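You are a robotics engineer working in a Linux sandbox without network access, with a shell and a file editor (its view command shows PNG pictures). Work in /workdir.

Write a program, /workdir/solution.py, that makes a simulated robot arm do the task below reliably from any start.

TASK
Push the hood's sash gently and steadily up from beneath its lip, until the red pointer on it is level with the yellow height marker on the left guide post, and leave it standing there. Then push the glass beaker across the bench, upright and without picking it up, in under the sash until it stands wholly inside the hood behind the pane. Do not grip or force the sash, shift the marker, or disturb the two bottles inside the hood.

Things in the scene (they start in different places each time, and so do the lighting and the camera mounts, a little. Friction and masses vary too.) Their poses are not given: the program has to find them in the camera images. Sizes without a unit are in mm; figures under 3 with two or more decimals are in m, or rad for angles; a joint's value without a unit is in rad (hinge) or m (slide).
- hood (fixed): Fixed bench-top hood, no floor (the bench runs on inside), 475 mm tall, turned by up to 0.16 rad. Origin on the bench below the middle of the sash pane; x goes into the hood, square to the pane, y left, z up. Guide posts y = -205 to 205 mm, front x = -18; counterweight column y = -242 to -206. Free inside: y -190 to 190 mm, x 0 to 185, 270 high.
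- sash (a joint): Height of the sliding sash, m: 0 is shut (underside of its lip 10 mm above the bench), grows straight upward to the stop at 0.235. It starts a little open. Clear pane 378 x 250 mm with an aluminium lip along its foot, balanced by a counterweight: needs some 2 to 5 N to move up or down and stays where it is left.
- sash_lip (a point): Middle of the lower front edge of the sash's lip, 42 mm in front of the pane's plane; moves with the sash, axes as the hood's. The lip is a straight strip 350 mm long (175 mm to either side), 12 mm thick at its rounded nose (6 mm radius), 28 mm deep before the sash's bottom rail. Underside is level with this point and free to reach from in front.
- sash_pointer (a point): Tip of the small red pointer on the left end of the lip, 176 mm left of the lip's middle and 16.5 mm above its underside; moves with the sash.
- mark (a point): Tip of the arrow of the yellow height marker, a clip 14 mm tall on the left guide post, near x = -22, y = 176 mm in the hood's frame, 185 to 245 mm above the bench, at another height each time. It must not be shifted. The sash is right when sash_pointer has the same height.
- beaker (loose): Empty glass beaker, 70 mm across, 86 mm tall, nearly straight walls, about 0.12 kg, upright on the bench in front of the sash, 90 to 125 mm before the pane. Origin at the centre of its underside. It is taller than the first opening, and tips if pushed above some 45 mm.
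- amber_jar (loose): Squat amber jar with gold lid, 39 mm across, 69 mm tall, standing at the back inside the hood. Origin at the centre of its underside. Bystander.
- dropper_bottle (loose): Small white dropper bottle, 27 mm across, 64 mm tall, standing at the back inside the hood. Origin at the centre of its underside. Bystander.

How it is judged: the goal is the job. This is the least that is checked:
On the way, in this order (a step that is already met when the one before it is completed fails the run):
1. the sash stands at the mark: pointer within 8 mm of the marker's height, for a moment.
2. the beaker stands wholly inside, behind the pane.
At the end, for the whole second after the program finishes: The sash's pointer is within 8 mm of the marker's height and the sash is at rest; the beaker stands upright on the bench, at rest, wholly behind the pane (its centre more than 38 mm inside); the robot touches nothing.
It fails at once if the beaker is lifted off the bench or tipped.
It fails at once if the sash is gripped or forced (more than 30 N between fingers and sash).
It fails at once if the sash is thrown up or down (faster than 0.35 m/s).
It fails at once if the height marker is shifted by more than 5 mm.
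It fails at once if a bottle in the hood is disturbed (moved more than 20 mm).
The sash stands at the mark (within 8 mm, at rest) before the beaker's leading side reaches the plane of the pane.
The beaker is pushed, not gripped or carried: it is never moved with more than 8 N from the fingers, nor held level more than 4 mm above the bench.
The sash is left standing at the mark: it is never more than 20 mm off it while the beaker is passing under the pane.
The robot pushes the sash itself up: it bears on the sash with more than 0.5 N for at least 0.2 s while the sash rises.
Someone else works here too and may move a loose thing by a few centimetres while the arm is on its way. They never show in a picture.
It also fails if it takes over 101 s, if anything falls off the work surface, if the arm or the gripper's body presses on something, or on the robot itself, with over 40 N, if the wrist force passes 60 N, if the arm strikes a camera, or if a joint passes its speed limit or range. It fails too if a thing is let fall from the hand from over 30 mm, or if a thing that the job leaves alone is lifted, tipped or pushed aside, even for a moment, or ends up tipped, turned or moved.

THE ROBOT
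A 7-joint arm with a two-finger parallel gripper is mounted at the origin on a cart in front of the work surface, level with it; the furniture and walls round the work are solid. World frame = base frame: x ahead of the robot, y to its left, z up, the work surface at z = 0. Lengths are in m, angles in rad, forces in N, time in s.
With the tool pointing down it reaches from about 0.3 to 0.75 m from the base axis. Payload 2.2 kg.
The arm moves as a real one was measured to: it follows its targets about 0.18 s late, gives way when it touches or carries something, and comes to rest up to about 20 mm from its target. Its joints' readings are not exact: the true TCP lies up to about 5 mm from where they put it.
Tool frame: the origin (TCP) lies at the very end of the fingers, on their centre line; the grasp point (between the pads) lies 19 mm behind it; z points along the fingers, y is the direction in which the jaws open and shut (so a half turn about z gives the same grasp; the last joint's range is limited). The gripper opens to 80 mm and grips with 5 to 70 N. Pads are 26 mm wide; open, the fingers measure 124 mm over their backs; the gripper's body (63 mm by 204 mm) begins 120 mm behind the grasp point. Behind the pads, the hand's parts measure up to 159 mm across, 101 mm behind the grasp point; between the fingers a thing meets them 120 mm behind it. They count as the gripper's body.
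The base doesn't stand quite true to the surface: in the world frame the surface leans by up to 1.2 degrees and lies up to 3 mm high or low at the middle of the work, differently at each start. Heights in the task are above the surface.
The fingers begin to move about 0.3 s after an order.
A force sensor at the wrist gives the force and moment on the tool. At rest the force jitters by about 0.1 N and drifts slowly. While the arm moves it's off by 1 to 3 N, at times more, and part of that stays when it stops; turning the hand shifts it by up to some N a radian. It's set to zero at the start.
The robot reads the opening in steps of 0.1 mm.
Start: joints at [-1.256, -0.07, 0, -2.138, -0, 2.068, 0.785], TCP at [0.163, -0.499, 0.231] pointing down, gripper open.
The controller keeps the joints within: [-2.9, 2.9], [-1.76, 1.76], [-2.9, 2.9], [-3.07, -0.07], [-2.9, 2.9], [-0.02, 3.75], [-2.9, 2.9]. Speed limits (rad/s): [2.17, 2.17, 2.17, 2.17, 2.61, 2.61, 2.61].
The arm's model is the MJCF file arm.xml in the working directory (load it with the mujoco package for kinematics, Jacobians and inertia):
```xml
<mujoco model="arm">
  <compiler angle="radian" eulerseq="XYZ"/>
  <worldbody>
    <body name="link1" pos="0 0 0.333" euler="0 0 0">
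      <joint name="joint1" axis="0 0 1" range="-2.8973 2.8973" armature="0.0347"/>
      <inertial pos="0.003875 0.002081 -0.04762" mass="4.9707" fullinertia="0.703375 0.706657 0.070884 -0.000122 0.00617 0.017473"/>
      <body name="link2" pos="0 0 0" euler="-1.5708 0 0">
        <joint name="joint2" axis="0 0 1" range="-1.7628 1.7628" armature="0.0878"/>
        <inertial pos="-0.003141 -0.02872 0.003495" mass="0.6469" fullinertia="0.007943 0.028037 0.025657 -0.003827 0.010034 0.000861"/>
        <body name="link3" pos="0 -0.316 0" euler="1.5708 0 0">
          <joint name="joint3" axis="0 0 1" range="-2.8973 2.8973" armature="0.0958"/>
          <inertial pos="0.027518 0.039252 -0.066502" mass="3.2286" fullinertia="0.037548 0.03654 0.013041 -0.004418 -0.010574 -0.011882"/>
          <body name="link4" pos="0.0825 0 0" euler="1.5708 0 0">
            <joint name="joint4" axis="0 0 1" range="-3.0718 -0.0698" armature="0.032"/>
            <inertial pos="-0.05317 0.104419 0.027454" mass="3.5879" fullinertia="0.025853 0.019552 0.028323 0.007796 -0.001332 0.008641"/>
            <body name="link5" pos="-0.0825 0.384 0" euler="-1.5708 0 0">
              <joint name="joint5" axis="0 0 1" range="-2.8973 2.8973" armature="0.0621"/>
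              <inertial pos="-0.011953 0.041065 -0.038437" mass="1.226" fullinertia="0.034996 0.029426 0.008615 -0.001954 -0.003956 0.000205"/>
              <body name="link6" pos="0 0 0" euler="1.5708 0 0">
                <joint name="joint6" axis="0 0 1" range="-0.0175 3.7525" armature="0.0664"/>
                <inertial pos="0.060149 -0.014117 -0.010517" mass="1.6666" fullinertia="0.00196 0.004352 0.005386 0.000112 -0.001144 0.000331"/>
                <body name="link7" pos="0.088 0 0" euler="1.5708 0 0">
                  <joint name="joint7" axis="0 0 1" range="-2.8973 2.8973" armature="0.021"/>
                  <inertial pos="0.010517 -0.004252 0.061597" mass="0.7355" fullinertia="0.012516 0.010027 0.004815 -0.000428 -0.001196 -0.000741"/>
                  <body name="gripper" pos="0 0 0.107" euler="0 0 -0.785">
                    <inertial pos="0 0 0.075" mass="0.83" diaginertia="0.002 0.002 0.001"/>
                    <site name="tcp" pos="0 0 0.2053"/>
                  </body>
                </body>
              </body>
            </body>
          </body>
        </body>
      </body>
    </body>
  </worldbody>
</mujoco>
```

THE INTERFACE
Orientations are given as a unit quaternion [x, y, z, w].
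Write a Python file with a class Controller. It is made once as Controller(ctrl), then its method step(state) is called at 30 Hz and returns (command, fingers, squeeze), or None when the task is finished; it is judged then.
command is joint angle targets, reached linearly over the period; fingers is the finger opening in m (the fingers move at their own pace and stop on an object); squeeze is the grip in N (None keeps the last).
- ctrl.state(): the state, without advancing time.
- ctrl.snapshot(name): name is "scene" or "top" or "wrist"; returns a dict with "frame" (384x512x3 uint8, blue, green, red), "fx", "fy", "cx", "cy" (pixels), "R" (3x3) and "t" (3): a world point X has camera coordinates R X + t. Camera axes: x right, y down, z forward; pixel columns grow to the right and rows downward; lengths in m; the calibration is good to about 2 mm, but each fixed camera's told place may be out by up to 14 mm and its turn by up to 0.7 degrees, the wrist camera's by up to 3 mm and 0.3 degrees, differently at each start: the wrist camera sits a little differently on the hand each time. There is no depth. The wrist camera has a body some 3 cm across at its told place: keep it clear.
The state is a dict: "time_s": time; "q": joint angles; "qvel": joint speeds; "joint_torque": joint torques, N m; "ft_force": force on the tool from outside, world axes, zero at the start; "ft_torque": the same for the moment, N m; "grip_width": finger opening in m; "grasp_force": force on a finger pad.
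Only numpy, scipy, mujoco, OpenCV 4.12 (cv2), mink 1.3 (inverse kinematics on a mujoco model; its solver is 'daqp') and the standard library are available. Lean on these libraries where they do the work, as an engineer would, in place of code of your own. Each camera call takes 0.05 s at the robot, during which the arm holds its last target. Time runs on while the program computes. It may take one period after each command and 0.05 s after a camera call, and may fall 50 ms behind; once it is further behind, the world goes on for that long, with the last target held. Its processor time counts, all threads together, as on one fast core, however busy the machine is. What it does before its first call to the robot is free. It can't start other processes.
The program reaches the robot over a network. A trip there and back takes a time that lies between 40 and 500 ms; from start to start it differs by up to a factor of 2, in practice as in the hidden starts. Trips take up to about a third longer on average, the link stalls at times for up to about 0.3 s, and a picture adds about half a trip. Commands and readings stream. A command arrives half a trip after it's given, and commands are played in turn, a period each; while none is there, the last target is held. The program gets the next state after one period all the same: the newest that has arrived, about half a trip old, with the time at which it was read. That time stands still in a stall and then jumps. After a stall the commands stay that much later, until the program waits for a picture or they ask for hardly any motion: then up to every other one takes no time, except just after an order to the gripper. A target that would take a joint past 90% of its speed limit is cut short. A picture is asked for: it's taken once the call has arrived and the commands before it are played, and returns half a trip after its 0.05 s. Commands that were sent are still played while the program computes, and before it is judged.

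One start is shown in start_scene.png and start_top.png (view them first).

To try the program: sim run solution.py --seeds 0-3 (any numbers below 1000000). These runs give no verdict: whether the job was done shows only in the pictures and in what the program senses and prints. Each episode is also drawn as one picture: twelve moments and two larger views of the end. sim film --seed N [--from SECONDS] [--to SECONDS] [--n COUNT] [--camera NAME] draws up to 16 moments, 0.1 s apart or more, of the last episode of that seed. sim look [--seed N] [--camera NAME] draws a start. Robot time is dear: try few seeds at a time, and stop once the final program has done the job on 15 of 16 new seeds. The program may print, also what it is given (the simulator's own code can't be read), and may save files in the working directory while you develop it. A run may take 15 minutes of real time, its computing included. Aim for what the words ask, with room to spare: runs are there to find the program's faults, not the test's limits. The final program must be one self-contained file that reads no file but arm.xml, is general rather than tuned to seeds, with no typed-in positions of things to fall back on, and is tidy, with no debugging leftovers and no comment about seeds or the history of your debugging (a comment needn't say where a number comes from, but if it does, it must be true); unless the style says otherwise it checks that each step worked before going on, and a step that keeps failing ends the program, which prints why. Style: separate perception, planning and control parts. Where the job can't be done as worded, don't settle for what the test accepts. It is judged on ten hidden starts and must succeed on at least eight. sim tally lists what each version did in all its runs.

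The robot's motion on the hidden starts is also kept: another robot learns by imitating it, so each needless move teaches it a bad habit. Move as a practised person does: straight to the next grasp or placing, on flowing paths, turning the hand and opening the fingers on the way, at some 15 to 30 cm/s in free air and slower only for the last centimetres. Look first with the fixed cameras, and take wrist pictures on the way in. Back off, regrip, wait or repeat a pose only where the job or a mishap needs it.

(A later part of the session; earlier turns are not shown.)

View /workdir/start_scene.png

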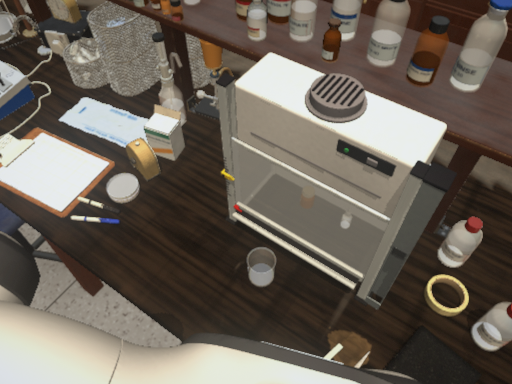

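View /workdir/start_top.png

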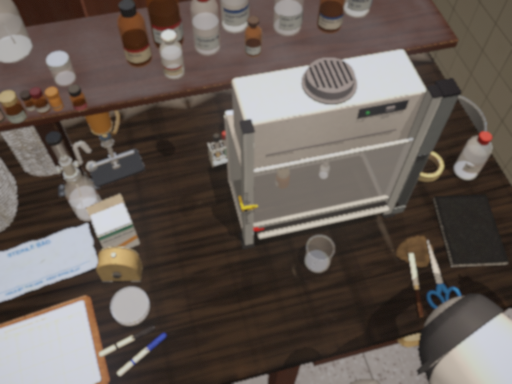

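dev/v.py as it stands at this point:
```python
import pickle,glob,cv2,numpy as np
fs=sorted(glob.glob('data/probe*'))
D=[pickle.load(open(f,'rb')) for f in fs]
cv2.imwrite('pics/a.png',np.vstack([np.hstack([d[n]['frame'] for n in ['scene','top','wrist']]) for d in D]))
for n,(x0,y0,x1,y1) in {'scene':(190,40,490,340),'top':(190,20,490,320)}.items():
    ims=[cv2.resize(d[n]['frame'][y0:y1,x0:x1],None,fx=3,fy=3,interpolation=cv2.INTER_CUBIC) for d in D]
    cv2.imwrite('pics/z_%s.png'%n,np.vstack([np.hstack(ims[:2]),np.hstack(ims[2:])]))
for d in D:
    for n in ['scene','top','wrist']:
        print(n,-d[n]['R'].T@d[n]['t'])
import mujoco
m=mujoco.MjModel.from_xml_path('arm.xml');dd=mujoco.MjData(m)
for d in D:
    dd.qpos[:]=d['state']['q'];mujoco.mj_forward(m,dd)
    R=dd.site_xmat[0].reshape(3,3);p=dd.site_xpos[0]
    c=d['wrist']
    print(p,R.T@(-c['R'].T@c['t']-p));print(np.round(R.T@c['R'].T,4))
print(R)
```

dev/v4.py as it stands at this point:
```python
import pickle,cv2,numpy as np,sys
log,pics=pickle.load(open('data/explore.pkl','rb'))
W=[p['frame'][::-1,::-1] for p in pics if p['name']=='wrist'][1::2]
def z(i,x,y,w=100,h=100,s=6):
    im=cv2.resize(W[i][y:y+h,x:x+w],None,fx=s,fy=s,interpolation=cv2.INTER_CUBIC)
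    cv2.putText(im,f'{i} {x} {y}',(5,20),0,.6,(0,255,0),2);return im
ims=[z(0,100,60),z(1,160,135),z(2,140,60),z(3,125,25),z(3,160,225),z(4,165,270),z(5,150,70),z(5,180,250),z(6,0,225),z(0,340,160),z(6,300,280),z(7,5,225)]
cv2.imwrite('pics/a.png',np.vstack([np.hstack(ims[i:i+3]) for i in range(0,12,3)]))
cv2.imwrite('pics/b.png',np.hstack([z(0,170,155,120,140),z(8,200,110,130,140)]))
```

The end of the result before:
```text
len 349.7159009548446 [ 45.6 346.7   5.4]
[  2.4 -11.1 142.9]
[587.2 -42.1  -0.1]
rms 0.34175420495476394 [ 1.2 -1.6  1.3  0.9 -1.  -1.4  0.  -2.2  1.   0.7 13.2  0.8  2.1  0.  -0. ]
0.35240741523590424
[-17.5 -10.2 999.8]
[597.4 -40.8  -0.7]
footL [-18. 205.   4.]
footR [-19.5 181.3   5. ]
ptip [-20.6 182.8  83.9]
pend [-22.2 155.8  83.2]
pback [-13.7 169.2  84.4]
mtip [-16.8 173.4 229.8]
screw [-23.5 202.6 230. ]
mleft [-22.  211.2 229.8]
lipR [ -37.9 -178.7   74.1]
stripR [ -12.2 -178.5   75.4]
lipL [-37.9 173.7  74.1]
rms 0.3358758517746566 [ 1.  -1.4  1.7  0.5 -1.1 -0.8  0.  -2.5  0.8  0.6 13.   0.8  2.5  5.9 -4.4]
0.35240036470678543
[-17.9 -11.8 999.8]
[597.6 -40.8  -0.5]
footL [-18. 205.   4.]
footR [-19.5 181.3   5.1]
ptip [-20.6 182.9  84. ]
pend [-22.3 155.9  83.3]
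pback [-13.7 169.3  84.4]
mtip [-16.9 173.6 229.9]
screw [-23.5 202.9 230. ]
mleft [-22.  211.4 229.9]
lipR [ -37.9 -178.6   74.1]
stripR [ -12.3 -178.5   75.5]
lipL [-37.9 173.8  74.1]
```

```bash
cd /workdir; cat > dev/p0_head.py <<'E'
"""Raise a fume hood's sash to its height marker, then push a beaker in under it.

Perception fits a model of the lip, pointer, marker and beaker to the pictures.
Planning turns that estimate into smooth hand paths. Control plays the paths on
the compliant arm. Controller runs the job and checks each step.

Lengths are in m, angles in rad. The hood frame has its origin on the bench below
the middle of the pane, x into the hood, y to the left and z up.
"""
from collections import deque

import cv2
import mink
import mujoco
import numpy as np
from scipy.interpolate import BSpline
from scipy.ndimage import uniform_filter1d
from scipy.optimize import brentq, least_squares
from scipy.spatial.transform import Rotation

PERIOD = 1 / 30

LIP_FRONT = -0.042
LIP_RADIUS = 0.006
LIP_HALF_LENGTH = 0.175
POINTER_ABOVE_LIP = 0.0165
BEAKER_RIM_RADIUS = 0.035
BEAKER_WALL_RADIUS = 0.031
BEAKER_HEIGHT = 0.086


class StepFailed(Exception):
    """A step of the job cannot be done; the message says why."""


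def unit(v):
    return v / np.linalg.norm(v, axis=-1, keepdims=True)


def turn(rotvec):
    return Rotation.from_rotvec(rotvec).as_matrix()


E
cat > dev/p1_perc.py <<'E'
# =============================================================================
# Perception
# =============================================================================

# Layout of the estimated state. LIP is the height of the lip's underside, MARK
# that of the marker's tip, BEAKER its place in the hood frame, and OFFSET how far
# the joint readings put the TCP from where it is.
HOOD, LEAN, YAW = slice(0, 3), slice(3, 5), 5
LIP, MARK, BEAKER, OFFSET = 6, 7, slice(8, 10), slice(10, 13)
CAMERA = {"scene": slice(13, 19), "top": slice(19, 25), "wrist": slice(25, 31)}
STATE_SIZE = 31

# Middles of the parts of the pointer and of the marker's arrow that are measured.
POINTER_XY = (-0.0170, 0.1715)
ARROW_XY = (-0.0210, 0.1900)
TCP_IN_WRIST_CAMERA = np.array([-0.018, 0.028, 0.200])


class Picture:
    """A snapshot, with the images that the measurements are taken from."""

    def __init__(self, name, shot):
        self.name = name
        self.R, self.t = np.asarray(shot["R"]), np.asarray(shot["t"])
        self.focal = np.array([shot["fx"], shot["fy"]])
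        self.centre = np.array([shot["cx"], shot["cy"]])
        self.hsv = cv2.cvtColor(shot["frame"], cv2.COLOR_BGR2HSV)
        blue, green, red = cv2.split(shot["frame"].astype(np.float32))
        self.redness = red - 2 * green + blue  # negative on yellow, zero on grey
        self.grey = cv2.GaussianBlur((blue + green + red) / 3, (0, 0), 0.6)
        if name == "wrist":
            fingers = cv2.inRange(self.hsv, (12, 130, 60), (21, 255, 255))
            fingers = cv2.morphologyEx(fingers, cv2.MORPH_OPEN, np.ones((3, 3)))
            fingers = cv2.dilate(fingers, np.ones((5, 5))) > 0
            self.grey[fingers] = self.redness[fingers] = np.nan

    def ray(self, pixel):
        """Origin and direction of a pixel's line of sight, by the told camera pose."""
        direction = np.append((pixel - self.centre) / self.focal, 1)
        return -self.R.T @ self.t, unit(self.R.T @ direction)

    def blobs(self, *hsv_ranges):
        """Centres of the pointer-sized patches of a colour."""
        mask = sum(cv2.inRange(self.hsv, low, high) for low, high in hsv_ranges)
        _, _, stats, centres = cv2.connectedComponentsWithStats(mask)
        area = stats[:, cv2.CC_STAT_AREA]
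        return centres[(area >= 4) & (area <= 200)]


def sample(image, pixels):
    """Image values at an array of pixel positions; NaN outside the image."""
    pixels = pixels.astype(np.float32)
    return cv2.remap(image, pixels[..., 0], pixels[..., 1], cv2.INTER_LINEAR,
                     borderValue=np.nan)


def hood_axes(state):
    return turn([*state[LEAN], 0]) @ turn([0, 0, state[YAW]])


def project(state, picture, points):
    """Pixels of hood-frame points, with the camera's pose errors taken out."""
    world = points @ hood_axes(state).T + state[HOOD]
    pivot = np.zeros(3)
    if picture.name == "wrist":
        world, pivot = world + state[OFFSET], TCP_IN_WRIST_CAMERA
    error = state[CAMERA[picture.name]]
    seen = (world @ picture.R.T + picture.t - pivot) @ turn(error[:3]).T + pivot + error[3:]
    return seen[..., :2] / np.maximum(seen[..., 2:], 0.01) * picture.focal + picture.centre


def place(state, part):
    """Where the origin of a moving part lies in the hood frame."""
    return np.array({"lip": (0, 0, state[LIP]),
                     "pointer": (*POINTER_XY, state[LIP] + POINTER_ABOVE_LIP),
                     "arrow": (*ARROW_XY, state[MARK]),
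                     "beaker": (*state[BEAKER], 0)}[part])


def rings(*radius_and_height):
    angle = np.linspace(0, 2 * np.pi, 32, endpoint=False)
    return np.array([(r * np.cos(a), r * np.sin(a), z)
                     for r, z in radius_and_height for a in angle])


# The bright parts, each as a list of convex bodies given by their vertices.
SHAPES = {
    "lip": [np.array([(LIP_FRONT + LIP_RADIUS * (1 + np.cos(a)), y, LIP_RADIUS * (1 + np.sin(a)))
                      for a in np.linspace(np.pi / 2, 2 * np.pi, 13)
                      for y in (-LIP_HALF_LENGTH, LIP_HALF_LENGTH)])],
    "beaker": [rings((0.027, 0.0), (0.030, 0.004), (BEAKER_WALL_RADIUS, 0.078)),
               rings((BEAKER_RIM_RADIUS, BEAKER_HEIGHT - 0.002), (0.034, BEAKER_HEIGHT))],
}


def outline(state, picture, part, count=60):
    """Points on a part's silhouette (in its own frame) and their outward image normals."""
    hulls = []
    for body in SHAPES[part]:
        pixels = project(state, picture, body + place(state, part)).astype(np.float32)
        order = cv2.convexHull(pixels, returnPoints=False)[:, 0]
        hulls.append((body[order], pixels[order]))
    points, normals = [], []
    for corners, pixels in hulls:
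        sides = np.roll(pixels, -1, axis=0) - pixels
        lengths = np.linalg.norm(sides, axis=1)
        ends = np.cumsum(lengths)
        along = (np.arange(count) + 0.5) / count * ends[-1]
        side = np.searchsorted(ends, along)
        share = (1 - (ends[side] - along) / lengths[side])[:, None]
        free = [all(other is pixels or cv2.pointPolygonTest(other, p.tolist(), True) < -1
                    for _, other in hulls) for p in pixels[side] + share * sides[side]]
        step = np.roll(corners, -1, axis=0) - corners
        points.append((corners[side] + share * step[side])[free])
        normals.append(unit(sides[side][:, ::-1] * (1, -1))[free])
    return np.vstack(points), np.vstack(normals)


def contrast(picture, pixels, normals, reach):
    """How much brighter the image is just inside the pixels than just outside: -1 to 1."""
    inside = sample(picture.grey, pixels - reach * normals)
    outside = sample(picture.grey, pixels + reach * normals)
    return np.nan_to_num((inside - outside) / (inside + outside + 10))


def outline_scores(state, picture, part, shifts):
    """How well a part's silhouette fits the image when it is moved by each shift."""
    points, normals = outline(state, picture, part, count=40)
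    pixels = project(state, picture, points + place(state, part) + shifts[:, None])
    reach = 3.0 if picture.name == "wrist" else 1.5
    return np.clip(contrast(picture, pixels, normals, reach), -0.4, 0.4).mean(axis=1) / 0.4


def grid(xs, ys):
    return np.array([(x, y, 0) for x in xs for y in ys])


class Measurement:
    """Points of a part, seen at given pixels; each counts along one image direction."""

    def __init__(self, picture, part, points, pixels, normals, sigma):
        self.picture, self.part, self.points = picture, part, points
        self.pixels, self.normals, self.sigma = pixels, normals, sigma

    def misfit(self, state):
        expected = project(state, self.picture, self.points + place(state, self.part))
        return np.sum((expected - self.pixels) * self.normals, axis=1)


def measure_outline(state, picture, part, reach):
    """Find the edges, bright part against dark bench, near a part's expected silhouette."""
    points, normals = outline(state, picture, part)
    pixels = project(state, picture, points + place(state, part))
    steps = np.arange(-reach, reach + 0.1, 0.25)
    probes = pixels[:, None] + steps[:, None] * normals[:, None]
    across = normals[:, None]
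    drop = np.nan_to_num(sample(picture.grey, probes - 0.8 * across)
                         - sample(picture.grey, probes + 0.8 * across))
    best = drop.argmax(axis=1)
    edges = pixels + steps[best, None] * normals
    good = ((best > 0) & (best < len(steps) - 1)
            & (contrast(picture, edges[None], normals, 2.0)[0] > 0.25))
    if good.sum() < 10:
        return None
    # Neighbouring edge points share their errors, so each counts for little.
    sigma = 0.2 * np.sqrt(good.sum())
    return Measurement(picture, part, points[good], edges[good], normals[good], sigma)


def measure_colour(state, picture, part, reach):
    """Find the height of the red pointer or the yellow arrow, within reach of where expected."""
    sign, half_width = (1, 0.012) if part == "pointer" else (-1, 0.009)
    heights = np.arange(-reach - 0.016, reach + 0.016, 0.0005)
    patch = np.array([[(0, y, 0) for y in np.linspace(-half_width, half_width, 13)]])
    origin = place(state, part)
    patch = origin + patch + heights[:, None, None] * (0, 0, 1)
    colour = sign * sample(picture.redness, project(state, picture, patch))
    profile = np.nan_to_num(colour).mean(axis=1)
    profile -= np.median(profile)
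    peak = profile.argmax()
    if profile[peak] < 20 or abs(heights[peak]) > reach:
        return None
    near = np.abs(heights - heights[peak]) < 0.016
    if np.isnan(colour[np.abs(heights - heights[peak]) < 0.008]).mean() > 0.3:
        return None
    weights = np.clip(profile - 0.3 * profile[peak], 0, None) * near
    seen = origin + (0, 0, np.average(heights, weights=weights))
    pixel, beside = project(state, picture, np.array([seen, seen + (0, 0.01, 0)]))
    normal = unit((beside - pixel)[::-1] * (1, -1))
    sigma = 0.6 if picture.name == "wrist" else 0.25
    return Measurement(picture, part, np.zeros((1, 3)), pixel[None], normal[None], sigma)


def triangulate(rays):
    """The point nearest to some rays, and its greatest distance from them."""
    across = [np.eye(3) - np.outer(d, d) for _, d in rays]
    point = np.linalg.solve(sum(across), sum(a @ o for a, (o, _) in zip(across, rays)))
    return point, max(np.linalg.norm(a @ (point - o)) for a, (o, _) in zip(across, rays))


class Scene:
    """The estimate of hood, sash, marker and beaker: an iterated Kalman filter.

    The errors of the told camera poses are estimated along with the things.
    """

    def __init__(self, pictures):
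        self.state = np.zeros(STATE_SIZE)
        sigma = np.full(STATE_SIZE, 0.05)
        sigma[HOOD], sigma[LEAN], sigma[OFFSET] = (0.05, 0.05, 0.0025), 0.01, 0.002
        sigma[CAMERA["scene"]] = sigma[CAMERA["top"]] = 0.007
        sigma[CAMERA["wrist"]] = np.repeat([0.008, 0.0017], 3)
        self.covariance = np.diag(sigma ** 2)
        self._find_hood(pictures)
        self._find_beaker(pictures, grid(np.arange(-0.19, -0.06, 0.004),
                                         np.arange(-0.18, 0.18, 0.004)), centre=(-0.12, 0))
        missing = {"lip", "pointer", "arrow", "beaker"} - self._fit(pictures)
        if missing:
            raise StepFailed(f"cannot find in the fixed cameras: {', '.join(sorted(missing))}")

    @property
    def lip(self):
        return self.state[LIP]

    @property
    def beaker(self):
        return self.state[BEAKER].copy()

    @property
    def yaw(self):
        return self.state[YAW]

    @property
    def gap(self):
        """How far the pointer is below the marker."""
        return self.state[MARK] - self.state[LIP] - POINTER_ABOVE_LIP

    def to_robot(self, point):
        """A hood-frame point in the frame of the joint readings."""
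        return hood_axes(self.state) @ point + self.state[HOOD] + self.state[OFFSET]

    def update(self, pictures, sash_moved=False, find_beaker=False):
        """Take in new pictures; returns the names of the parts seen in them."""
        drift = np.zeros(STATE_SIZE)
        drift[OFFSET], drift[CAMERA["wrist"]] = 0.0015, np.repeat([0.004, 0], 3)
        drift[LIP] = 0.05 if sash_moved else 0
        self.covariance += np.diag(drift ** 2)
        if sash_moved and not self._find_sash(pictures):
            return set()
        parts = ["lip", "pointer", "arrow"]
        if find_beaker:
            span = np.arange(-0.08, 0.08, 0.003)
            if self._find_beaker(pictures, grid(span, span) + place(self.state, "beaker"),
                                 centre=self.beaker):
                parts.append("beaker")
        return self._fit(pictures, parts)

    def _find_hood(self, pictures):
        """Place the hood by the red pointer with the marker above it, and turn it by the lip."""
        reds = [[(p, p.ray(blob), blob)
                 for blob in p.blobs(((0, 140, 60), (6, 255, 255)), ((174, 140, 60), (180, 255, 255)))]
                for p in pictures]
        best_score, best = 0.25, None
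        for pair in ((a, b) for a in reds[0] for b in reds[1]):
            pointer, miss = triangulate([ray for _, ray, _ in pair])
            if miss > 0.025 or not 0.0 < pointer[2] < 0.15:
                continue
            state = np.zeros(STATE_SIZE)
            state[LIP] = pointer[2] - POINTER_ABOVE_LIP
            for picture, (origin, direction), _ in pair:
                state[CAMERA[picture.name]][3:] = picture.R @ np.cross(
                    direction, np.cross(direction, pointer - origin))
            for yaw in np.arange(-0.24, 0.24, 0.015):
                state[YAW] = yaw
                state[HOOD] = pointer - hood_axes(state) @ place(state, "pointer")
                shifts = grid(np.arange(-0.004, 0.005, 0.002), [0])
                score = min(outline_scores(state, p, "lip", shifts).max() for p in pictures)
                if score > best_score:
                    best_score, best = score, state.copy()
        if best is None:
            raise StepFailed("cannot find the hood's lip and pointer")
        self.state[:LIP + 1] = best[:LIP + 1]
        self.state[MARK] = 0.215
        best[MARK] = 0.215
        self._guess = best

    def _find_sash(self, pictures):
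        """Look for the pointer along the whole of its travel."""
        for picture in pictures:
            trial = self.state.copy()
            trial[LIP] = 0.14
            found = measure_colour(trial, picture, "pointer", reach=0.115)
            if found:
                def misfit(lip):
                    trial[LIP] = lip
                    return found.misfit(trial)[0]
                self.state[LIP] = brentq(misfit, 0.0, 0.28)
                return True
        return False
E
echo
```

```bash
cd /workdir; python - <<'E'
s=open('dev/p1_perc.py').read()
a=s.index('def outline(state');b=s.index('def contrast')
s=s[:a]+'''def outline(state, picture, part, count=60):
    """Points on a part's silhouette (in its own frame) and their outward image normals."""
    hulls = []
    for body in SHAPES[part]:
        pixels = project(state, picture, body + place(state, part)).astype(np.float32)
        order = cv2.convexHull(pixels, returnPoints=False)[:, 0]
        hulls.append((body[order], pixels[order]))
    points, normals = [], []
    for corners, pixels in hulls:
        sides = np.roll(pixels, -1, axis=0) - pixels
        room = np.linalg.norm(sides, axis=1) ** 0.7  # short sides get more than their share
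        ends = np.cumsum(room)
        along = (np.arange(count) + 0.5) / count * ends[-1]
        side = np.searchsorted(ends, along)
        share = (1 - (ends[side] - along) / room[side])[:, None]
        free = [all(other is pixels or cv2.pointPolygonTest(other, p.tolist(), True) < -0.5
                    for _, other in hulls) for p in pixels[side] + share * sides[side]]
        step = np.roll(corners, -1, axis=0) - corners
        points.append((corners[side] + share * step[side])[free])
        normals.append(unit(sides[side][:, ::-1] * (1, -1))[free])
    return np.vstack(points), np.vstack(normals)


'''+s[b:]
a=s.index('def outline_scores');b=s.index('class Measurement')
s=s[:a]+'''def search_outline(state, picture, part, xs, ys):
    """The level shift of a part at which its silhouette fits best, and the fit: up to 1."""
    shifts = np.stack(np.meshgrid(xs, ys, [0.0]), axis=-1).reshape(-1, 3)
    points, normals = outline(state, picture, part, count=32)
    pixels = project(state, picture, points + place(state, part) + shifts[:, None])
    reach = 3.0 if picture.name == "wrist" else 1.5
    scores = np.clip(contrast(picture, pixels, normals, reach) / 0.5, -1, 1).mean(axis=1)
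    return shifts[scores.argmax()], scores.max()


'''+s[b:]
a=s.index('def measure_colour');b=s.index('def triangulate')
s=s[:a]+'''def find_colour(state, picture, part, reach_y, reach_z):
    """Where the red pointer or the yellow arrow appears, as a shift from where it is expected."""
    sign, half_y, half_z = (1, 20, 14) if part == "pointer" else (-1, 9, 16)  # window, mm
    ys = np.arange(-round(reach_y * 1000) - half_y, round(reach_y * 1000) + half_y + 1)
    zs = np.arange(-round(reach_z * 1000) - half_z, round(reach_z * 1000) + half_z + 1)
    shifts = np.stack(np.meshgrid([0], ys, zs, indexing="ij"), axis=-1)[0] / 1000
    patch = sign * sample(picture.redness, project(state, picture, place(state, part) + shifts))
    colour = np.nan_to_num(patch)
    colour -= np.median(colour)
    mean = cv2.blur(colour, (5, 17))[half_y:len(ys) - half_y, half_z:len(zs) - half_z]
    i, j = np.unravel_index(mean.argmax(), mean.shape)
    window = np.s_[i:i + 2 * half_y + 1, j:j + 2 * half_z + 1]
    if mean[i, j] < 25 or np.isnan(patch[window]).mean() > 0.25:
        return None
    weights = np.clip(colour[window] - 0.3 * mean[i, j], 0, None)
    return np.tensordot(weights, shifts[window]) / weights.sum()


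def measure_colour(state, picture, part, reach):
    """Measure the height of the pointer or arrow, and the pointer's side position if it is clear."""
    clear = part == "pointer" and pointer_gap(state) > 0.05
    shift = find_colour(state, picture, part, reach if clear else 0, reach)
    if shift is None:
        return None
    seen = place(state, part) + shift
    pixel, beside = project(state, picture, np.array([seen, seen + (0, 0.01, 0)]))
    sideways = unit(beside - pixel)
    normals = np.array([sideways[::-1] * (1, -1), sideways])[:1 + clear]
    sigma = np.array([0.25, 0.4])[:1 + clear] * (2 if picture.name == "wrist" else 1)
    return Measurement(picture, part, np.zeros((1, 3)), pixel, normals, sigma)


'''+s[b:]
s=s.replace('''def rings(''','''def pointer_gap(state):
    """How far the pointer is below the marker."""
    return state[MARK] - state[LIP] - POINTER_ABOVE_LIP


def rings(''')
a=s.index('class Scene')
s=s[:a]+'''def find_hood(pictures):
    """A first state from the two fixed cameras: a red patch with the lip running off it."""
    reds = [[p.ray(blob) for blob in p.blobs(*RED)] for p in pictures]
    best_score, best = 0.2, None
    for rays in product(*reds):
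        pointer, miss = triangulate(rays)
        if miss > 0.025 or not 0.0 < pointer[2] < 0.15:
            continue
        state = np.zeros(STATE_SIZE)
        state[LIP], state[MARK] = pointer[2] - POINTER_ABOVE_LIP, np.mean(MARK_RANGE)
        for picture, (origin, direction) in zip(pictures, rays):
            miss = np.cross(direction, np.cross(direction, pointer - origin))
            state[CAMERA[picture.name]][3:] = picture.R @ miss
        for state[YAW] in np.arange(-0.22, 0.22, 0.02):
            state[HOOD] = pointer - hood_axes(state) @ place(state, "pointer")
            score = min(search_outline(state, p, "lip", span(0.004, 0.002), [0])[1]
                        for p in pictures)
            if score > best_score:
                best_score, best = score, state.copy()
    if best is None:
        raise StepFailed("the fixed cameras do not show the sash's lip and pointer")
    return best


class Scene:
    """The estimate of hood, sash, marker and beaker: an iterated Kalman filter.

    Each picture is first searched on its own for the parts that are uncertain. Then
    all measurements are fitted together, along with the errors of the camera poses.
    """

    def __init__(self, pictures):
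        first = find_hood(pictures)
        self.state = np.zeros(STATE_SIZE)
        self.state[:MARK + 1] = first[:MARK + 1]
        self.state[BEAKER] = first[BEAKER] = (-0.12, 0)
        sigma = np.full(STATE_SIZE, 0.1)
        sigma[HOOD], sigma[LEAN], sigma[OFFSET] = (0.1, 0.1, 0.0025), 0.01, 0.002
        sigma[CAMERA["scene"]] = sigma[CAMERA["top"]] = 0.007
        sigma[CAMERA["wrist"]] = np.repeat([0.008, 0.0017], 3)
        self.covariance = np.diag(sigma ** 2)
        views = []
        for picture in pictures:
            guess, parts = first.copy(), ["lip", "pointer"]
            parts += self._search_marker(guess, picture)
            parts += self._search_beaker(guess, picture, 0.18)
            views.append((picture, guess, parts))
        missing = {"lip", "pointer", "arrow", "beaker"} - self._fit(views)
        if missing:
            raise StepFailed("the fixed cameras do not show the " + " or ".join(sorted(missing)))

    @property
    def lip(self):
        return self.state[LIP]

    @property
    def gap(self):
        return pointer_gap(self.state)

    @property
    def beaker(self):
        return self.state[BEAKER].copy()

    @property
    def yaw(self):
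        return self.state[YAW]

    def to_robot(self, point):
        """A hood-frame point in the frame of the joint readings."""
        return hood_axes(self.state) @ point + self.state[HOOD] + self.state[OFFSET]

    def to_hood(self, point):
        return hood_axes(self.state).T @ (point - self.state[HOOD] - self.state[OFFSET])

    def see_hood(self, picture):
        """Refine hood and beaker with a wrist picture; True if it shows the lip."""
        self._loosen(BEAKER)
        guess = self.state.copy()
        shift, _ = search_outline(guess, picture, "lip", span(0.04, 0.001), [0])
        guess[HOOD] += hood_axes(guess) @ shift
        parts = ["lip", "pointer"] + self._search_beaker(guess, picture, 0.08)
        return "lip" in self._fit([(picture, guess, parts)])

    def see_sash(self, pictures):
        """Find the sash anew; True if a picture shows the pointer."""
        self._loosen(LIP)
        views = []
        for picture in pictures:
            guess = self.state.copy()
            guess[LIP] = 0.13
            shift = find_colour(guess, picture, "pointer", 0, 0.12)
            if shift is not None:
                guess[LIP] += shift[2]
                views.append((picture, guess, ["pointer", "arrow"]))
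        return "pointer" in self._fit(views)

    def see_beaker(self, picture, near):
        """Find the beaker anew, about a place in the hood frame; True if it is seen."""
        self._loosen(BEAKER)
        guess = self.state.copy()
        guess[BEAKER] = near
        parts = self._search_beaker(guess, picture, 0.08)
        return "beaker" in self._fit([(picture, guess, parts)])

    def _loosen(self, moved):
        """Forget the place of what may have moved; the arm's errors change with its pose."""
        sigma = np.zeros(STATE_SIZE)
        sigma[moved], sigma[OFFSET] = 0.1, 0.0012
        sigma[CAMERA["wrist"]][:3] = 0.004
        self.covariance += np.diag(sigma ** 2)

    @staticmethod
    def _search_marker(guess, picture):
        shift = find_colour(guess, picture, "arrow", 0, np.ptp(MARK_RANGE))
        if shift is None:
            return []
        guess[MARK] += shift[2]
        return ["arrow"]

    @staticmethod
    def _search_beaker(guess, picture, reach_y):
        for xs, ys in ((span(0.08, 0.005), span(reach_y, 0.005)), (span(0.006, 0.001),) * 2):
            shift, score = search_outline(guess, picture, "beaker", xs, ys)
            guess[BEAKER] += shift[:2]
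        return ["beaker"] if score > 0.3 else []

    def _fit(self, views):
        """Measure and fit in turn; returns the names of the parts that were measured."""
        prior = np.linalg.cholesky(np.linalg.inv(self.covariance)).T
        state = self.state
        for pass_number, (edge_reach, colour_reach) in enumerate([(4, 0.02), (3, 0.006), (2, 0.004)]):
            found = [measure_outline(start, picture, part, edge_reach) if part in SHAPES
                     else measure_colour(start, picture, part, colour_reach)
                     for picture, guess, parts in views
                     for start in [state if pass_number else guess] for part in parts]
            found = [m for m in found if m]
            if not found:
                return set()
            if pass_number == 0:
                state = views[0][1]
            state, information = self._solve(found, state, prior)
        self.state, self.covariance = state, np.linalg.inv(information)
        return {m.part for m in found}

    def _solve(self, found, state, prior):
        """One Gauss-Newton step, with edge points that fit badly weighed down."""
        def misfit(x):
            return np.concatenate([m.misfit(x) for m in found])

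        error, slope = misfit(state), approx_fprime(state, misfit, 1e-6)
        sigma = np.concatenate([np.broadcast_to(m.sigma, len(m.normals)) for m in found])
        weight = 1 / sigma
        for _ in range(6):
            rows = np.vstack([slope * weight[:, None], prior])
            target = np.concatenate([-error * weight, prior @ (self.state - state)])
            step = np.linalg.solve(rows.T @ rows, rows.T @ target)
            weight = 1 / (sigma * np.hypot(1, error + slope @ step))
        return state + step, rows.T @ rows


'''
s=s.replace('''TCP_IN_WRIST''','''MARK_RANGE = (0.185, 0.245)
RED = (((0, 140, 60), (6, 255, 255)), ((174, 140, 60), (180, 255, 255)))  # HSV ranges
TCP_IN_WRIST''',1)
s=s.replace('''def hood_axes''','''def span(reach, step):
    return np.arange(-reach, reach + step / 2, step)


def hood_axes''',1)
s=s.replace("np.arange(-reach, reach + 0.1, 0.25)","span(reach, 0.25)")
open('dev/p1_perc.py','w').write(s)
h=open('dev/p0_head.py').read()
h=h.replace("from collections import deque\n","from collections import deque\nfrom itertools import product\n").replace("import brentq, least_squares","import approx_fprime, brentq")
open('dev/p0_head.py','w').write(h)
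E
cat > dev/tp.py <<'E'
import pickle,glob,time
exec(open('dev/p0_head.py').read()+open('dev/p1_perc.py').read())
np.set_printoptions(precision=1,suppress=True,linewidth=190)
def show(s):
    x=s.state*1e3;sd=np.sqrt(np.diag(s.covariance))*1e3
    return f"hood {s.to_robot(np.zeros(3))*1e3} lean {x[LEAN]} yaw {x[YAW]:.0f} lip {x[LIP]:.1f} mark {x[MARK]:.1f} gap {s.gap*1e3:.1f} beaker {x[BEAKER]} | lipw {s.to_robot(np.array([-.042,0,s.lip]))*1e3} bw {s.to_robot(np.r_[s.beaker,0])*1e3} sd {sd[[0,1,2,6,7]]}"
def draw(s,name,shot,sc=3,box=None):
    p=Picture(name,shot);im=cv2.resize(shot['frame'],None,fx=sc,fy=sc,interpolation=cv2.INTER_CUBIC)
    def pt(u,c):
        if np.abs(u).max()<2000:cv2.circle(im,tuple(int(v) for v in np.round((u+.5)*sc-.5)),1,c,-1)
    for part in SHAPES:
        P,n=outline(s.state,p,part)
        for u in project(s.state,p,P+place(s.state,part)):pt(u,(0,255,0))
        m=measure_outline(s.state,p,part,2)
        if m:
            for u in m.pixels:pt(u,(255,0,255))
    for part in('pointer','arrow'):pt(project(s.state,p,place(s.state,part)),(255,0,0))
    if name=='wrist':return im[::-1,::-1]
    c=project(s.state,p,np.array([-.05,0.02,.08])).astype(int);return im[(c[1]-70)*sc:(c[1]+70)*sc,(c[0]-100)*sc:(c[0]+100)*sc]
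def grid(ims,n):
    ims=list(ims)+[ims[0]*0]*(-len(ims)%n);return np.vstack([np.hstack(ims[i:i+n]) for i in range(0,len(ims),n)])
if __name__=='__main__':
    fs=sorted(glob.glob('data/probe*'),key=lambda f:int(f[10:].split('_')[0]));ims=[]
    for f in fs:
        d=pickle.load(open(f,'rb'));t=time.process_time()
        s=Scene([Picture(n,d[n]) for n in('scene','top')]);print(show(s),round(time.process_time()-t,2))
        ims+=[draw(s,n,d[n]) for n in('scene','top')]
    cv2.imwrite('pics/a.png',grid(ims[:12],3))
    log,pics=pickle.load(open('data/explore.pkl','rb'))
    s=Scene([Picture(p['name'],p) for p in pics[:2]]);print(show(s));ims=[]
    for p in [p for p in pics if p['name']=='wrist'][1::2]:
        t=time.process_time();print(s.see_hood(Picture('wrist',p)),show(s),round(time.process_time()-t,2));ims.append(draw(s,'wrist',p,2))
    cv2.imwrite('pics/b.png',grid([ims[i] for i in(0,2,5,8)],2))
E
python dev/tp.py
```

```text
hood [596.5 107.4   0.8] lean [0.5 8.6] yaw 161 lip 60.1 mark 218.9 gap 142.3 beaker [-95.5 -16.9] | lipw [555.6 100.6  61.2] bw [505.   75.4   1.5] sd [8.2 7.6 2.4 4.4 4.4] 0.11
hood [588.3 -36.9   0.9] lean [0.6 5.7] yaw -123 lip 71.8 mark 239.6 gap 151.3 beaker [-117.8  -87.3] | lipw [547.  -31.8  72.9] bw [ 460.7 -109.1    1.5] sd [8.1 7.6 2.4 5.  4.8] 0.1
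hood [584.5 -58.5   0.4] lean [-1.   1.6] yaw 49 lip 53.1 mark 213.3 gap 143.7 beaker [-109.9  -66.3] | lipw [542.6 -60.5  53.5] bw [ 477.9 -130.1    0.6] sd [8.1 7.7 2.4 5.1 4.9] 0.1
hood [599.1 -56.    1.5] lean [1.6 9.1] yaw -147 lip 74.2 mark 250.0 gap 159.3 beaker [-102.4   47.6] | lipw [558.3 -49.9  76.1] bw [504.8   6.2   2.4] sd [8.  7.6 2.4 3.4 3.6] 0.1
hood [606.9  63.4   0.4] lean [2.1 6. ] yaw -56 lip 54.1 mark 217.1 gap 146.4 beaker [-111.5  -89.9] | lipw [565.3  65.6  54.7] bw [490.5 -20.1   0.9] sd [7.7 7.7 2.4 4.  4. ] 0.09
hood [602.3 -29.7   2. ] lean [-1.1 10.3] yaw -14 lip 78.9 mark 232.0 gap 136.6 beaker [-102.3  -33.8] | lipw [561.2 -29.   81.3] bw [499.6 -62.    3.1] sd [8.1 7.7 2.4 4.7 4.6] 0.09
hood [600.6   4.    0.8] lean [-1.4 10. ] yaw -115 lip 70.4 mark 218.2 gap 131.4 beaker [-97.  -63.1] | lipw [559.6   8.9  71.6] bw [497.  -47.6   2. ] sd [8.1 7.6 2.4 4.5 4.5] 0.09
hood [596.5  88.1   0.8] lean [2.  5.4] yaw -79 lip 60.2 mark 242.2 gap 165.5 beaker [-123.5   63.7] | lipw [555.   91.3  61.2] bw [478.5 161.4   1.6] sd [7.6 7.7 2.4 3.  3.1] 0.1
hood [603.8 102.1   0.8] lean [-2.3  7.4] yaw 113 lip 72.0 mark 214.2 gap 125.7 beaker [-111.9  -24.4] | lipw [562.6  97.6  73.1] bw [495.3  65.3   1.7] sd [8.2 7.8 2.4 4.1 4. ] 0.09
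hood [610.1 -59.1   1.4] lean [2.3 7.4] yaw -102 lip 67.6 mark 204.2 gap 120.1 beaker [-98.4  69.1] | lipw [568.8 -55.   69.3] bw [519.2  19.7   2.3] sd [8.  7.7 2.4 3.6 3.6] 0.09
hood [571.8  -1.3   0.5] lean [-4.4  7.4] yaw -126 lip 53.3 mark 242.0 gap 172.2 beaker [-124.3  -71.3] | lipw [530.5   4.2  54.1] bw [439.6 -56.5   1.7] sd [8.2 7.6 2.4 4.8 4.6] 0.09
hood [607.9 -38.1   1.8] lean [ 0.2 10.5] yaw 107 lip 72.0 mark 246.4 gap 157.9 beaker [-92.7  84.4] | lipw [566.9 -42.6  74.3] bw [506.7  35.9   2.9] sd [8.  7.7 2.4 3.6 3.7] 0.09
hood [588.3 -36.9   0.9] lean [0.6 5.7] yaw -123 lip 71.8 mark 239.6 gap 151.3 beaker [-117.8  -87.3] | lipw [547.  -31.8  72.9] bw [ 460.7 -109.1    1.5] sd [8.1 7.6 2.4 5.  4.8]
True hood [585.6 -42.4  -1.2] lean [2.2 4.2] yaw -123 lip 68.5 mark 237.2 gap 152.2 beaker [-116.6  -88.6] | lipw [544.2 -37.4  67.5] bw [ 459.  -116.    -0.8] sd [4.3 3.7 2.  2.7 3. ] 0.03
True hood [585.6 -40.8   1.7] lean [6.9 6.4] yaw -127 lip 70.3 mark 237.8 gap 151.0 beaker [-114.9  -89.3] | lipw [544.4 -36.   72.3] bw [ 460.4 -114.9    1.9] sd [3.6 3.1 1.9 2.4 2.8] 0.02
False hood [588.9 -41.8  -0.8] lean [7.3 7. ] yaw -128 lip 68.6 mark 236.0 gap 150.9 beaker [-117.2  -90.3] | lipw [547.7 -36.9  68.2] bw [ 461.1 -116.3   -0.4] sd [3.4 3.1 1.9 2.2 2.7] 0.02
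True hood [592.3 -43.    1.3] lean [8.6 8.9] yaw -129 lip 67.6 mark 234.5 gap 150.4 beaker [-118.7  -90.9] | lipw [551.3 -38.2  69.4] bw [ 462.9 -117.9    1.8] sd [3.2 3.  1.9 2.1 2.6] 0.02
True hood [593.1 -43.1   1.8] lean [ 8.6 10.3] yaw -129 lip 67.7 mark 234.2 gap 150.1 beaker [-118.9  -91. ] | lipw [552.1 -38.2  69.9] bw [ 463.5 -118.     2.4] sd [3.2 3.  1.9 2.  2.6] 0.02
True hood [590.4 -44.3  -0.2] lean [ 7.3 11.8] yaw -130 lip 68.2 mark 234.4 gap 149.7 beaker [-118.3  -90.8] | lipw [549.6 -39.4  68.5] bw [ 461.3 -119.     0.7] sd [3.1 3.  1.9 2.  2.5] 0.02
True hood [590.  -43.6  -0.2] lean [ 7.7 12.6] yaw -131 lip 68.0 mark 234.0 gap 149.5 beaker [-119.7  -90.3] | lipw [549.2 -38.6  68.3] bw [ 459.5 -117.5    0.8] sd [3.1 2.9 1.9 1.9 2.4] 0.03
False hood [590.  -43.6  -0.2] lean [ 7.7 12.6] yaw -131 lip 68.0 mark 234.0 gap 149.5 beaker [-119.7  -90.3] | lipw [549.2 -38.6  68.3] bw [ 459.5 -117.5    0.8] sd [3.1 2.9 1.9 1.9 2.4] 0.01
True hood [590.4 -44.   -0.9] lean [ 7.8 12.5] yaw -132 lip 68.2 mark 234.1 gap 149.4 beaker [-118.4  -91. ] | lipw [549.6 -39.   67.8] bw [ 461.  -118.7    0.1] sd [3.  2.9 1.9 1.5 2.2] 0.03
```

View /workdir/pics/a.png

View /workdir/pics/b.png

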